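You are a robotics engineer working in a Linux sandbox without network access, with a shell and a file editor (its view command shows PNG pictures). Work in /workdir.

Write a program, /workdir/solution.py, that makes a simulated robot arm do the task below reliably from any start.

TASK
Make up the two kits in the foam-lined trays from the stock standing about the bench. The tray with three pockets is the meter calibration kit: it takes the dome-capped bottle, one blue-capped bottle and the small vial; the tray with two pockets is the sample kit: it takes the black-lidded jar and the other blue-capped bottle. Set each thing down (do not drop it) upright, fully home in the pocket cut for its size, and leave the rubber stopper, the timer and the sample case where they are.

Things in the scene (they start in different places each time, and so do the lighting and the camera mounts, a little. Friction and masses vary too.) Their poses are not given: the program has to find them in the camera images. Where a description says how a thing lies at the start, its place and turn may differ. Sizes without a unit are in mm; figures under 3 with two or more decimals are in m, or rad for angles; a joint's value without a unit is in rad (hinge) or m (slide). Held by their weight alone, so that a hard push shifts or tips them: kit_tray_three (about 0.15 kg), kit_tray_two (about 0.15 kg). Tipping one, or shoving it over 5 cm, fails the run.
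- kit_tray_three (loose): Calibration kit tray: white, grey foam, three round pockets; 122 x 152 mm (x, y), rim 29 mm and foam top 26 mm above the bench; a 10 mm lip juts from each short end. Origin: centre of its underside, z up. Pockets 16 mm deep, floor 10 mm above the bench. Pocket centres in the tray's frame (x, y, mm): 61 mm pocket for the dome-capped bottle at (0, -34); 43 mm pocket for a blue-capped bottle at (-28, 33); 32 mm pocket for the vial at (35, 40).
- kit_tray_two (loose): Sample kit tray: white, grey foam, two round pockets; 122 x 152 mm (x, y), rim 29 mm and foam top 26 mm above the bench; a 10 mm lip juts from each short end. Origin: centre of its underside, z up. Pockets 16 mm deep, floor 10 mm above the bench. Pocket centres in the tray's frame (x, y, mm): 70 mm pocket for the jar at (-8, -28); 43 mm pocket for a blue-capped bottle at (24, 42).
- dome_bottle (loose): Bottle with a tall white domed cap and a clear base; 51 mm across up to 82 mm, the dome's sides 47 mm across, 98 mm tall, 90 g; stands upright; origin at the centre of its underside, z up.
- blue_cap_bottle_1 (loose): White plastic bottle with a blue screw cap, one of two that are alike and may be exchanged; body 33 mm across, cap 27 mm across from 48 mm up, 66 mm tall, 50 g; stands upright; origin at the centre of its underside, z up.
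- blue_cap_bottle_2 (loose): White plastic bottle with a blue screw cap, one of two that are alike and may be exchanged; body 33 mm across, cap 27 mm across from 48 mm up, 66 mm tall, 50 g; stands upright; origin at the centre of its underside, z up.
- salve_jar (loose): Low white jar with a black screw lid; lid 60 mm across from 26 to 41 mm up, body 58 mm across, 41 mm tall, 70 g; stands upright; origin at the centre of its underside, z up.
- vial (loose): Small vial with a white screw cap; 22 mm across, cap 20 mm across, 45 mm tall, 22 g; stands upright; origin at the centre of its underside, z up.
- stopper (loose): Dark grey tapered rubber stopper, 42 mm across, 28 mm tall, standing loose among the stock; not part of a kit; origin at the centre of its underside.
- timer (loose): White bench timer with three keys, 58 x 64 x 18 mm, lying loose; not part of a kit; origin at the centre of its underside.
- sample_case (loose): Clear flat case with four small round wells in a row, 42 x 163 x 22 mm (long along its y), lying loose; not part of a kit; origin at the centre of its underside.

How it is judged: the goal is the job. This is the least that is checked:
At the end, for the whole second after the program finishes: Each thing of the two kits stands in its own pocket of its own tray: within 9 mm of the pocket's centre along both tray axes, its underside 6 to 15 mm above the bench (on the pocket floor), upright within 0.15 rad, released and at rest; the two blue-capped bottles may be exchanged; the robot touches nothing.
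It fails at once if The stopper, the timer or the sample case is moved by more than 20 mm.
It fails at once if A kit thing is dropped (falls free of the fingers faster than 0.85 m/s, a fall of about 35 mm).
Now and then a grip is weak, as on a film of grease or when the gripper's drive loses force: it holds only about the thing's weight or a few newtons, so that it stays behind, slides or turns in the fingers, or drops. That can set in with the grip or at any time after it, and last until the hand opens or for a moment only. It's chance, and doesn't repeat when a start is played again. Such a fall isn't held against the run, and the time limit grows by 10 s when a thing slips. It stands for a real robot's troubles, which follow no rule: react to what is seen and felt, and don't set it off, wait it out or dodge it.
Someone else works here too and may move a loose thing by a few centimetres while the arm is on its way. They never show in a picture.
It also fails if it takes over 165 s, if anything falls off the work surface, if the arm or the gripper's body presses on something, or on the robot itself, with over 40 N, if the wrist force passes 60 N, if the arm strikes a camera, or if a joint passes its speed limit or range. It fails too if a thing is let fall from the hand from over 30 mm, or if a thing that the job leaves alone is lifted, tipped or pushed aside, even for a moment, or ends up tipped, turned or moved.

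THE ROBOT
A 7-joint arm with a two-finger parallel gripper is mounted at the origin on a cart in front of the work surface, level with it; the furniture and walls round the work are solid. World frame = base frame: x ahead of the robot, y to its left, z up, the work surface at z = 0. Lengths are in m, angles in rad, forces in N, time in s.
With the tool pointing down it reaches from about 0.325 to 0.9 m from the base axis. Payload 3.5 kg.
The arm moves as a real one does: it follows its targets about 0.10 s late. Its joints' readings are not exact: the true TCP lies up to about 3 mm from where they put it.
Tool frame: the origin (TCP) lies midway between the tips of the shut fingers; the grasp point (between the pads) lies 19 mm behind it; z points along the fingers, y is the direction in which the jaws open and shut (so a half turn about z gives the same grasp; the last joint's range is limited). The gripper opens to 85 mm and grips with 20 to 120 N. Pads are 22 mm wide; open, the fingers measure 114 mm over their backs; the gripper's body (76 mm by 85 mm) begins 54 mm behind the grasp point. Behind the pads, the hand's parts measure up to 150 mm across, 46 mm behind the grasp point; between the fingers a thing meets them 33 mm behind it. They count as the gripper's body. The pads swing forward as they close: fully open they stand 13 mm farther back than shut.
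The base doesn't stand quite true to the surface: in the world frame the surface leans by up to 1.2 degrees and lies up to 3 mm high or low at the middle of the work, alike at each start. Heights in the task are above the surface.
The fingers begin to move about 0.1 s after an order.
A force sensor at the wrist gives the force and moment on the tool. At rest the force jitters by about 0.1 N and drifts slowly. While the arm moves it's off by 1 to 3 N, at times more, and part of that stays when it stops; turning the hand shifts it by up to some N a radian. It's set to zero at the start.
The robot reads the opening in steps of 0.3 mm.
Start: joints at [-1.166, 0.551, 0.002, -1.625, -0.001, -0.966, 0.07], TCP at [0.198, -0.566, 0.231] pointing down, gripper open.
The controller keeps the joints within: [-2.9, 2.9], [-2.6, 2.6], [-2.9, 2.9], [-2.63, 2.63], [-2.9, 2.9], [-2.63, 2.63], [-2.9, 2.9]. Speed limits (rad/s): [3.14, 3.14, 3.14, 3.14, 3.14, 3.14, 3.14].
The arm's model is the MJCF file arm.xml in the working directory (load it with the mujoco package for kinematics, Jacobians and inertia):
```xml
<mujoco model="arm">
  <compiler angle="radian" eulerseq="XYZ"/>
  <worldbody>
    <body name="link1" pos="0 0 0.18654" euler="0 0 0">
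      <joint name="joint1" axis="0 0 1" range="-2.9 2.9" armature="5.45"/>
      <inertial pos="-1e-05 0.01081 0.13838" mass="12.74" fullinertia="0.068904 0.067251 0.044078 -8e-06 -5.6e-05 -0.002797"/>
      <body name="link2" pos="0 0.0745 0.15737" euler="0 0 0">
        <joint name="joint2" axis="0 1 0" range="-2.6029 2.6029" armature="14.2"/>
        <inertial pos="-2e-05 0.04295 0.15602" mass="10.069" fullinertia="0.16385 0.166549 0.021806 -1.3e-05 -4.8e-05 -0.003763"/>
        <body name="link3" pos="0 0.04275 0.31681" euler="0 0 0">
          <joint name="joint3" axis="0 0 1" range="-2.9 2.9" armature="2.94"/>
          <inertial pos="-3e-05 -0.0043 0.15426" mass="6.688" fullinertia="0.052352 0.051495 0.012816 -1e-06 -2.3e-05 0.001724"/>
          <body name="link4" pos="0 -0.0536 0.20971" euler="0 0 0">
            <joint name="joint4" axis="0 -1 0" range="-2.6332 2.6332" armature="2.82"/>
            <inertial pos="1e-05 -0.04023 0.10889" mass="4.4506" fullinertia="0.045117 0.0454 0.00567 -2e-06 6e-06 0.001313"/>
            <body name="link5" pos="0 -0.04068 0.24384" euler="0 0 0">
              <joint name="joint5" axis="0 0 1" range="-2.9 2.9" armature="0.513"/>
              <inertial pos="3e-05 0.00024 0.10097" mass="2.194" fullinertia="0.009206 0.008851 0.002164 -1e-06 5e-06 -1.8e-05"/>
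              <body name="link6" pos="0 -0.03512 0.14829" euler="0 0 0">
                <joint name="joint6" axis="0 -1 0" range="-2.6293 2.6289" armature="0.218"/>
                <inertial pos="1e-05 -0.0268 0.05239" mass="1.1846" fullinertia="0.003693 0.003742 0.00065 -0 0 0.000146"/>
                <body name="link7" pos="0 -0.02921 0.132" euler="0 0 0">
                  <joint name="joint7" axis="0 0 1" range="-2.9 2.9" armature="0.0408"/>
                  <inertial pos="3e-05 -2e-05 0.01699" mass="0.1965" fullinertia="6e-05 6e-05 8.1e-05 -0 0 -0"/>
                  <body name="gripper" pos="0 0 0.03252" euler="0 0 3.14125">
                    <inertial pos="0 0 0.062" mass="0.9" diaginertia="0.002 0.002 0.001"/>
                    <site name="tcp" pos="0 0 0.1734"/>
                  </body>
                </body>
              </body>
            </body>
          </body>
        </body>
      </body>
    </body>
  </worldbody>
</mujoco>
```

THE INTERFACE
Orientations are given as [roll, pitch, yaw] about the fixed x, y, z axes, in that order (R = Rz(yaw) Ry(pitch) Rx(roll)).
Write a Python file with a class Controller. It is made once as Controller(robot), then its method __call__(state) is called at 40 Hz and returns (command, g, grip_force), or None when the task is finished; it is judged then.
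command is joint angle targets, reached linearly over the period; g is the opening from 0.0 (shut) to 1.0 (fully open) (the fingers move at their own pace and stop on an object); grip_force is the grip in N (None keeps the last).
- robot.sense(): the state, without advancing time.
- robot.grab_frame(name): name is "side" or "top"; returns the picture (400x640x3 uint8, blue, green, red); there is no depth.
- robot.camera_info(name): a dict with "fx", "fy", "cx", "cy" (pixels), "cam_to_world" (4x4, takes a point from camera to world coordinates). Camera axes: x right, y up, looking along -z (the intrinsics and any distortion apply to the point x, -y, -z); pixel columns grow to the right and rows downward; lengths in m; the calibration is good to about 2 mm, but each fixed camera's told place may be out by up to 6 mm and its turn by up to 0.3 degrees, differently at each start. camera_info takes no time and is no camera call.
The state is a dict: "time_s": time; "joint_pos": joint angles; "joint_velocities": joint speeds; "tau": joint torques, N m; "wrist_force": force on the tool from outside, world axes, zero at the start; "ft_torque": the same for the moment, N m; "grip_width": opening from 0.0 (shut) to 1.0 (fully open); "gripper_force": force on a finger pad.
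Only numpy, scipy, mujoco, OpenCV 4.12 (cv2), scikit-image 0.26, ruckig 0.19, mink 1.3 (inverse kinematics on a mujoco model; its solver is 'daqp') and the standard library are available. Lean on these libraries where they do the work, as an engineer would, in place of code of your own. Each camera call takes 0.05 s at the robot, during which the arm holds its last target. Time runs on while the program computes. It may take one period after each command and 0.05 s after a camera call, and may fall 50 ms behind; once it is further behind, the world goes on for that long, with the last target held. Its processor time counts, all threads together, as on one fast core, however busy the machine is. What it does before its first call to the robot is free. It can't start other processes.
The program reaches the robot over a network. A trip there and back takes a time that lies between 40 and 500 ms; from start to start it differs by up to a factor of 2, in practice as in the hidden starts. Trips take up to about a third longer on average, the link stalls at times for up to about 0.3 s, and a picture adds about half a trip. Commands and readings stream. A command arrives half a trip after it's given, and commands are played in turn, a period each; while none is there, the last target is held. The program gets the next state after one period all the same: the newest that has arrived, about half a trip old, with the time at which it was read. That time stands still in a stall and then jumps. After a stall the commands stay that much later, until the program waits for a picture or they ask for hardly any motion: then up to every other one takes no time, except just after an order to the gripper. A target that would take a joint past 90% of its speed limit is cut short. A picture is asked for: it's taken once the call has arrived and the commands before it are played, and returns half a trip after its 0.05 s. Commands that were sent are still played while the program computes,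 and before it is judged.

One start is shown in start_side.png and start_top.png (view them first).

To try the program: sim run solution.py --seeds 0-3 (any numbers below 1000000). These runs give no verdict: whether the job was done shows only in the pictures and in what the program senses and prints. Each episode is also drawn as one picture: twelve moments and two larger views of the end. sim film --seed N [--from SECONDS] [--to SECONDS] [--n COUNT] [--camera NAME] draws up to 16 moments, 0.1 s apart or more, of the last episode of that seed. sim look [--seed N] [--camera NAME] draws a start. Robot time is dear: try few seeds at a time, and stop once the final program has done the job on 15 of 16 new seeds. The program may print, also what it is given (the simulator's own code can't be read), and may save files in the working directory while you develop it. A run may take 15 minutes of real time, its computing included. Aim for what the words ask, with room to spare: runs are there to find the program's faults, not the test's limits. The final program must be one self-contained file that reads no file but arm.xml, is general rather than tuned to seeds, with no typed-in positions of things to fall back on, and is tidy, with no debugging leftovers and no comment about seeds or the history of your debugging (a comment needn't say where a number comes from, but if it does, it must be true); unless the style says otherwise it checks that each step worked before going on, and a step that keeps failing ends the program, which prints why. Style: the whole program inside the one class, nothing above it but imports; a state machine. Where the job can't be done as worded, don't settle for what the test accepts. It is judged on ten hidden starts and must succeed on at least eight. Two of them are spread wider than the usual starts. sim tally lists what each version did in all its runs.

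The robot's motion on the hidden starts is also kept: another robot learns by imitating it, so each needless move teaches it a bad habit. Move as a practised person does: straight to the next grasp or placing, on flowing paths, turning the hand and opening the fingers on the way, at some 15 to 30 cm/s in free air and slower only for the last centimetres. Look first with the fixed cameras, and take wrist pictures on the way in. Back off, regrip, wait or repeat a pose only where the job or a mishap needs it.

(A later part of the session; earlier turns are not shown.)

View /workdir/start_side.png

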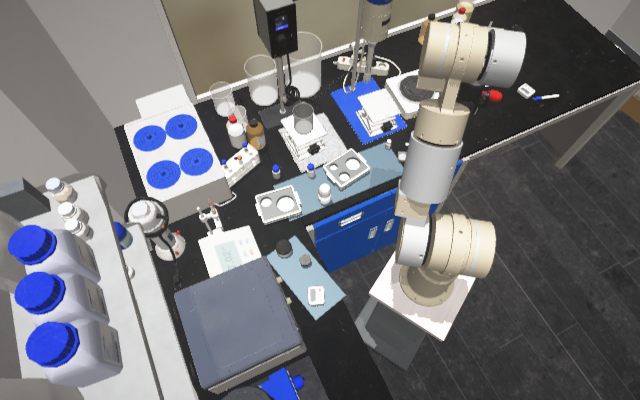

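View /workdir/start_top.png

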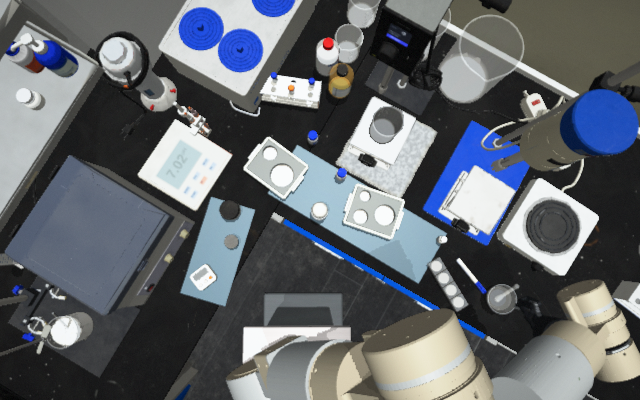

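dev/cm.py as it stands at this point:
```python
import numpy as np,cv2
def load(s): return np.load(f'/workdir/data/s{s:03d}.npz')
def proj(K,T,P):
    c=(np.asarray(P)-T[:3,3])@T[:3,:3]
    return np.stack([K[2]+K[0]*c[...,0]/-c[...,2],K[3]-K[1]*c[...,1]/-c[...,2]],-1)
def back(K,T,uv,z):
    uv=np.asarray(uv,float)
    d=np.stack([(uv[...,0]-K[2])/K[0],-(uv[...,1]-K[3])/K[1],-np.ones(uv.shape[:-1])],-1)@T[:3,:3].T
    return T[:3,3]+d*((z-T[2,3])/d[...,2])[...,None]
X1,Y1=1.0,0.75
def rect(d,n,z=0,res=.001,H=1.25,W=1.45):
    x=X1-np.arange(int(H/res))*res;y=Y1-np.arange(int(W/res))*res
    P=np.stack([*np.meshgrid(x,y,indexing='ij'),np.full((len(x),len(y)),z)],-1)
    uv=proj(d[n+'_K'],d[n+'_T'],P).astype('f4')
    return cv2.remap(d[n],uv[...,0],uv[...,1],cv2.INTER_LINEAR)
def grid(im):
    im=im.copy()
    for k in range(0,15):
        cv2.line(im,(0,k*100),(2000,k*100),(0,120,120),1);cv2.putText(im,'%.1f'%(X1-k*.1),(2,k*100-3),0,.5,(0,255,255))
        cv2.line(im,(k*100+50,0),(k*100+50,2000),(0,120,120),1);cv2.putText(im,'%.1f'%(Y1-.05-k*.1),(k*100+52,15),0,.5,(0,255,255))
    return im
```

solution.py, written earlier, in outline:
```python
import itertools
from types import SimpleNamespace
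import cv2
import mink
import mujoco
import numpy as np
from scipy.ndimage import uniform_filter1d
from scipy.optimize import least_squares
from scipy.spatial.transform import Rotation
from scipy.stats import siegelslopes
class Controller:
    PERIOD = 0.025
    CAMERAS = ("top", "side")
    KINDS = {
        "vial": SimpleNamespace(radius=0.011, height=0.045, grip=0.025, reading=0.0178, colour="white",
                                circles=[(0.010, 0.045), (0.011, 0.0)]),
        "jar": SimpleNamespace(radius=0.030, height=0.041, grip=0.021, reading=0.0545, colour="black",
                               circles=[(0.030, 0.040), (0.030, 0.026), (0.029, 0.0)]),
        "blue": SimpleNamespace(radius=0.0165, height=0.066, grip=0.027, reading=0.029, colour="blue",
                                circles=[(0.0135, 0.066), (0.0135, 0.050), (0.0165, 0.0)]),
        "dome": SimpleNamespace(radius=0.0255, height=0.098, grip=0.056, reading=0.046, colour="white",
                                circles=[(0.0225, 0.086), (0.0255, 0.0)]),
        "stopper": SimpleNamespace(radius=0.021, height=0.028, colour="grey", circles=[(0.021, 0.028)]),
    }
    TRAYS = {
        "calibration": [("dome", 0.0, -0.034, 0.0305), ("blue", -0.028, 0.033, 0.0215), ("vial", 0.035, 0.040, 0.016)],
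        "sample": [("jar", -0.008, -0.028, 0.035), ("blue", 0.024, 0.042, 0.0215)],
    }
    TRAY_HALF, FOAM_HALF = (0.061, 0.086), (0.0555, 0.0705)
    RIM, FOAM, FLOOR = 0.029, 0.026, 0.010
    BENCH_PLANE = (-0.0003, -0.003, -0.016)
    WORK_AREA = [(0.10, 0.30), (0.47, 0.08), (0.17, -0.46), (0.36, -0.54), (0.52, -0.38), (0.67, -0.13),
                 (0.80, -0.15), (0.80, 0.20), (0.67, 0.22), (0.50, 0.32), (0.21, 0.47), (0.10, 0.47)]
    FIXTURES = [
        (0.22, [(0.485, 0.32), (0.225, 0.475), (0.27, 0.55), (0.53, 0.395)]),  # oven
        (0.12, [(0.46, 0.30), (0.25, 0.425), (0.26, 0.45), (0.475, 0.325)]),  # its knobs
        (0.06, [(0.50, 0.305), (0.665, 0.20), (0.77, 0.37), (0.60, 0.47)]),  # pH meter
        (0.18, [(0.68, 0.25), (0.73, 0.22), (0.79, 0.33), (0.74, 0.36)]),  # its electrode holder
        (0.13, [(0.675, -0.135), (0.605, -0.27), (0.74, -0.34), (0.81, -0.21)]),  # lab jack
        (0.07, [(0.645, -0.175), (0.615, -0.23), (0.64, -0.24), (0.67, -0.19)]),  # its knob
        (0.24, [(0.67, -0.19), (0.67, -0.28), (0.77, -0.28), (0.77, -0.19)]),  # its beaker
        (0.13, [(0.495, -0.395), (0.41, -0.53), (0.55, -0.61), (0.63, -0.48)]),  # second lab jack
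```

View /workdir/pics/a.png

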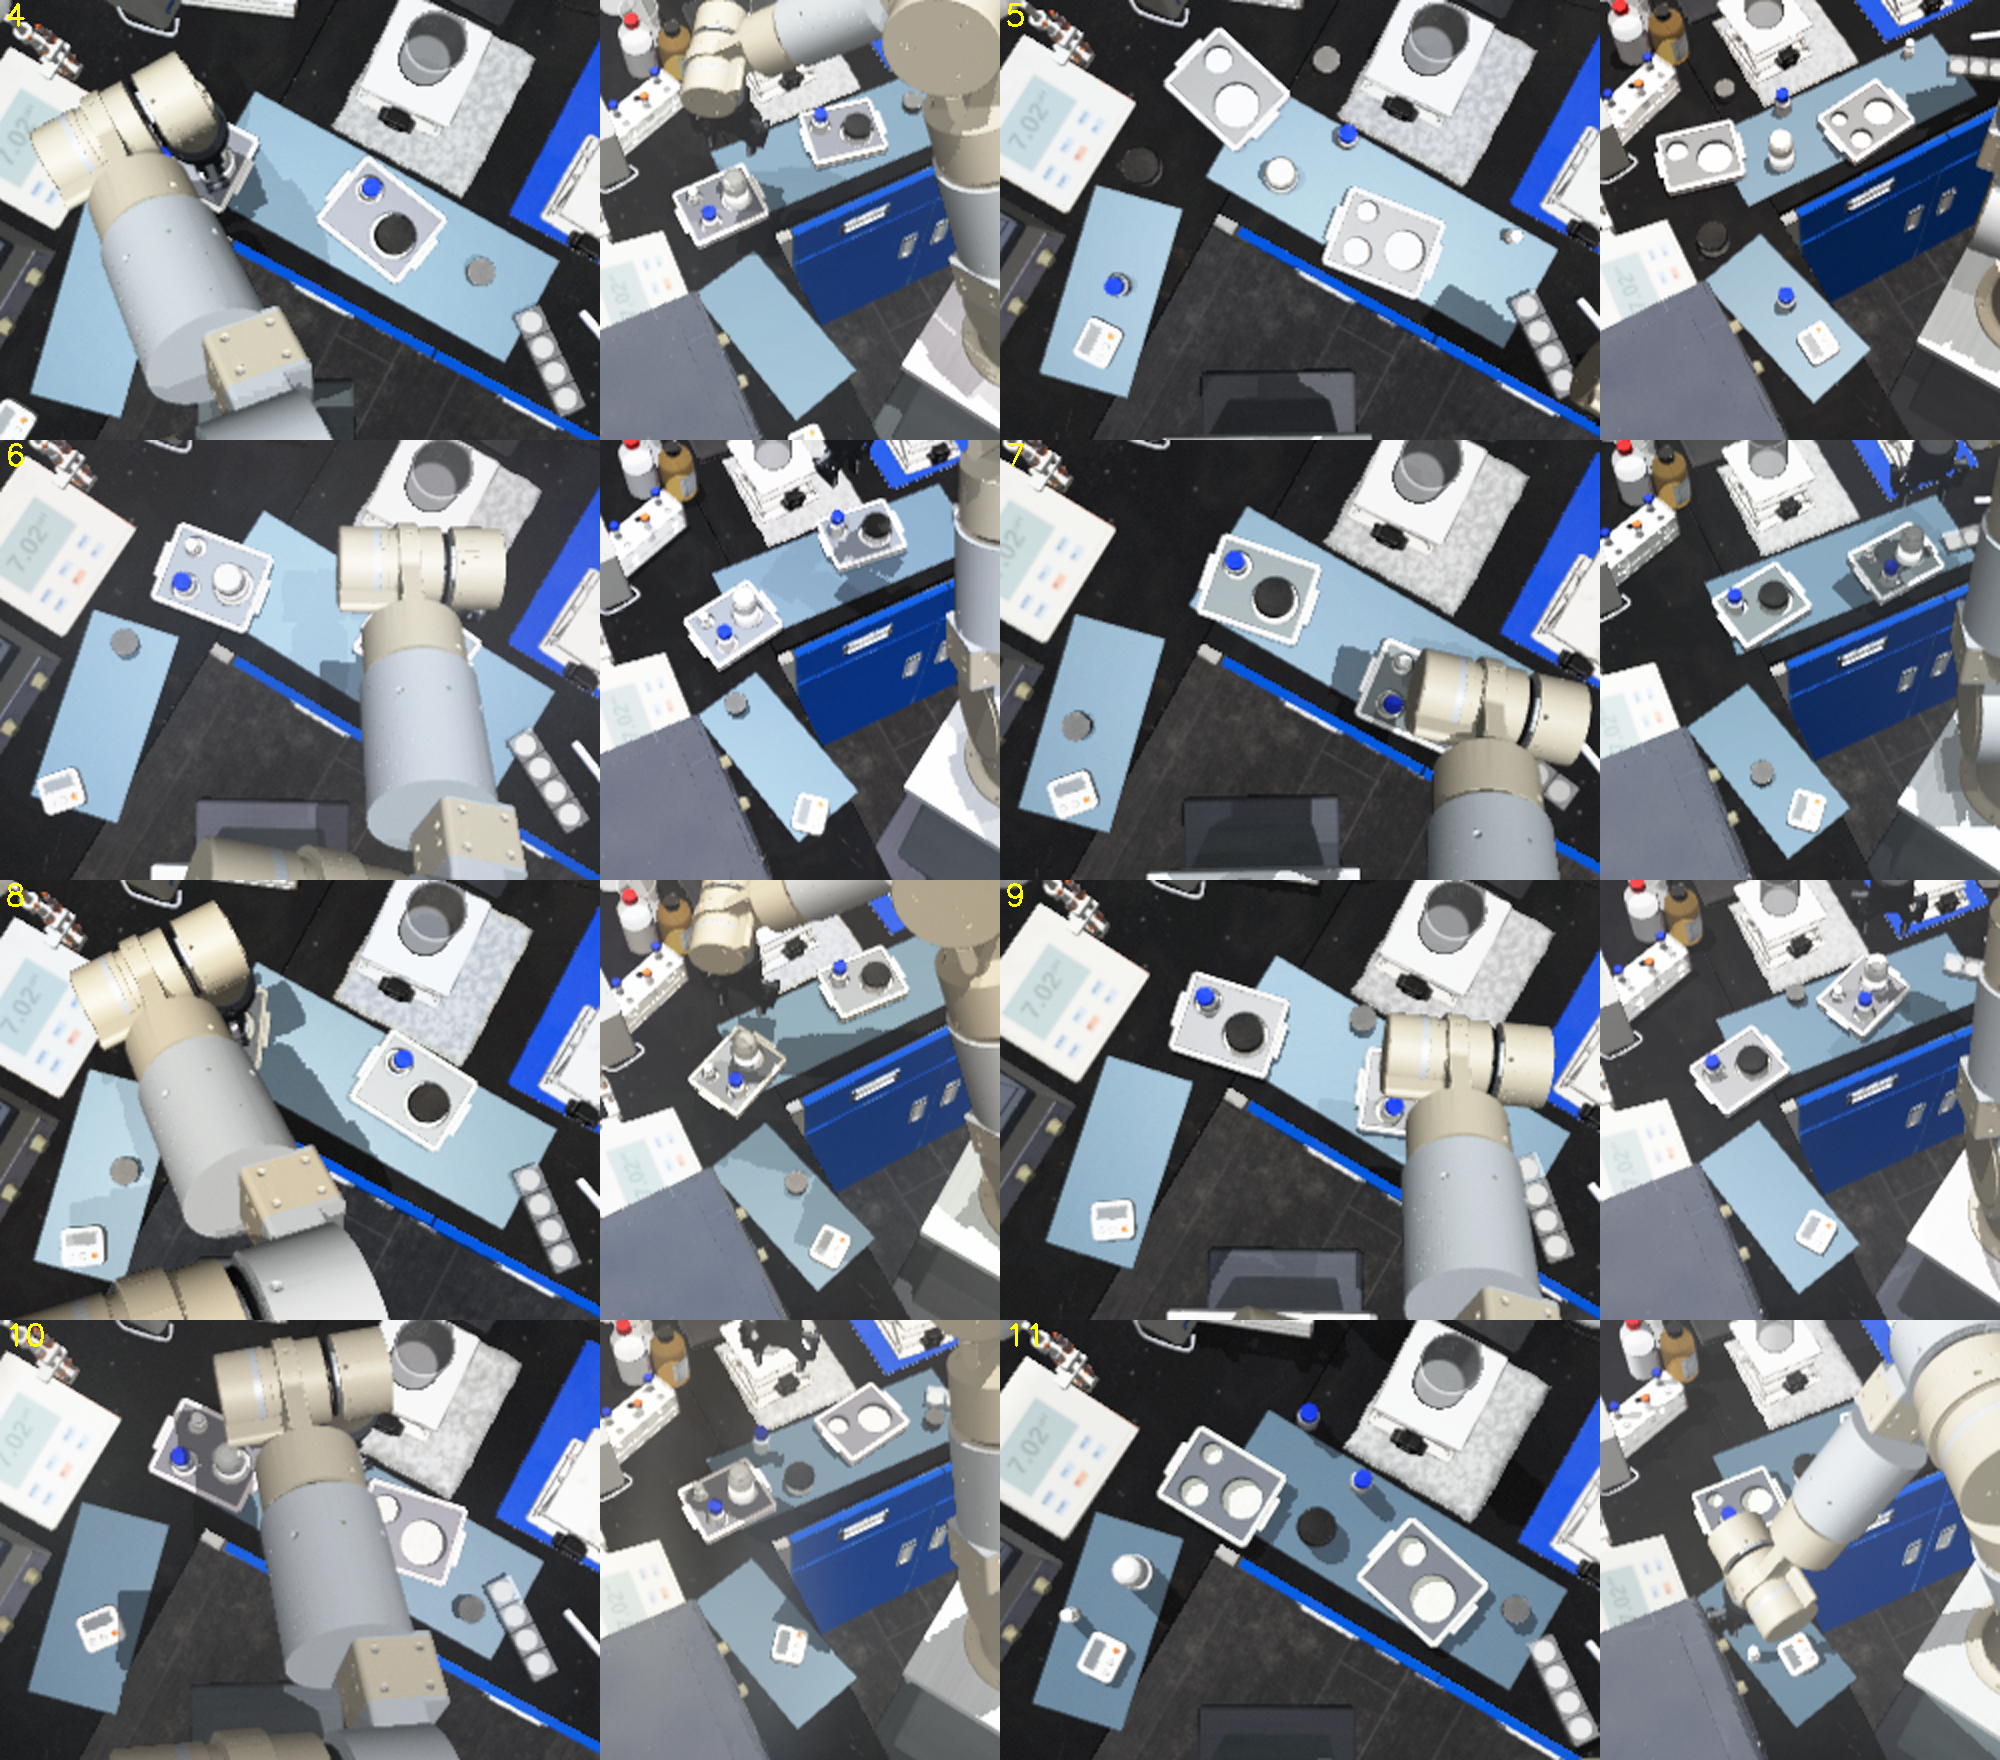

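```bash
cd /workdir; cat > dev/rl.py <<'E'
import sys,pickle;sys.path.insert(0,'/workdir')
from cm import *; from solution import Controller
np.set_printoptions(precision=3,suppress=True,linewidth=200)
def ctl(s):
    D=pickle.load(open(f'/workdir/data/run{s}.pk','rb'))
    class R:
        def camera_info(_,n): return dict(zip(('fx','fy','cx','cy'),D['lens'][n]),cam_to_world=D['told'][n])
        def grab_frame(_,n): return _.im[n]
    r=R();r.im={};c=Controller(r);c.mount=dict(D['mount']);c.D=D;c.trays=dict(D['trays']);c.sensed=dict(time_s=0)
    def use(i):
        p=D['P'][i];r.im[p['cam']]=p['im'];c.arm.update(p['q']);c.things=p['things'];c._take_picture(p['cam']);return p
    c.use=use
    return c
def crop(c,cam,xy,n=40,z=6,outl=()):
    u=np.int32(c._project(cam,np.r_[xy[:2],.03]))-n//2;im=c.views[cam].colour.astype('u1').copy();im[c.views[cam].open==0,1]//=2
    im=cv2.resize(cv2.getRectSubPix(im,(n+1,n+1),tuple(map(float,u+n//2)))[:n,:n],None,fx=z,fy=z,interpolation=0)
    for k,q,*se in outl:
        for v in (c._project(cam,c._place(q[None],c._outline(k,cam,q,*se)[0]))[0]-u+.5)*z: cv2.circle(im,tuple(np.int32(v)),1,(0,0,255),-1)
    return im
E
cat > dev/i.py <<'E'
from rl import *
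for s in(5,8):
    c=ctl(s);c.use(0);c.use(1);p=c.use(2);print(s,[(t.kind,t.pose[:2]) for t in p['things']])
c=ctl(10);c.use(-2);p=c.use(-1);q=p['things'][p['cur']].pose;print(q,[c._colour_fit(k,'blue',q[None]) for k in c.CAMERAS],c._refine('blue',q,c.CAMERAS))
u=np.int32(c._project('side',np.r_[q[:2],.066]));print(p['im'][u[1],u[0]])
c=ctl(11);print(c.D['L'][-1]['cmd'])
E
python dev/i.py; sim film --seed 11 --from 21.8 --to 22.6 --n 4; sim film --seed 11 --from 21.8 --to 22.6 --n 4 --camera top
```

```text
5 [('blue', array([0.383, 0.222])), ('blue', array([ 0.604, -0.128])), ('dome', array([ 0.543, -0.028])), ('jar', array([0.563, 0.186])), ('vial', array([ 0.266, -0.424]))]
8 [('blue', array([0.705, 0.049])), ('blue', array([0.458, 0.174])), ('dome', array([ 0.39 , -0.364])), ('jar', array([ 0.495, -0.061])), ('vial', array([ 0.274, -0.426]))]
[ 0.621 -0.084  0.   ] [array([1.]), array([0.528])] (array([ 0.621, -0.084,  0.   ]), np.float64(0.3431932330131531))
[159  83  77]
[ 0.383  0.29   0.136 -0.748]
picture: /workdir/pics/part_0_11.png
picture: /workdir/pics/part_1_11.png
```

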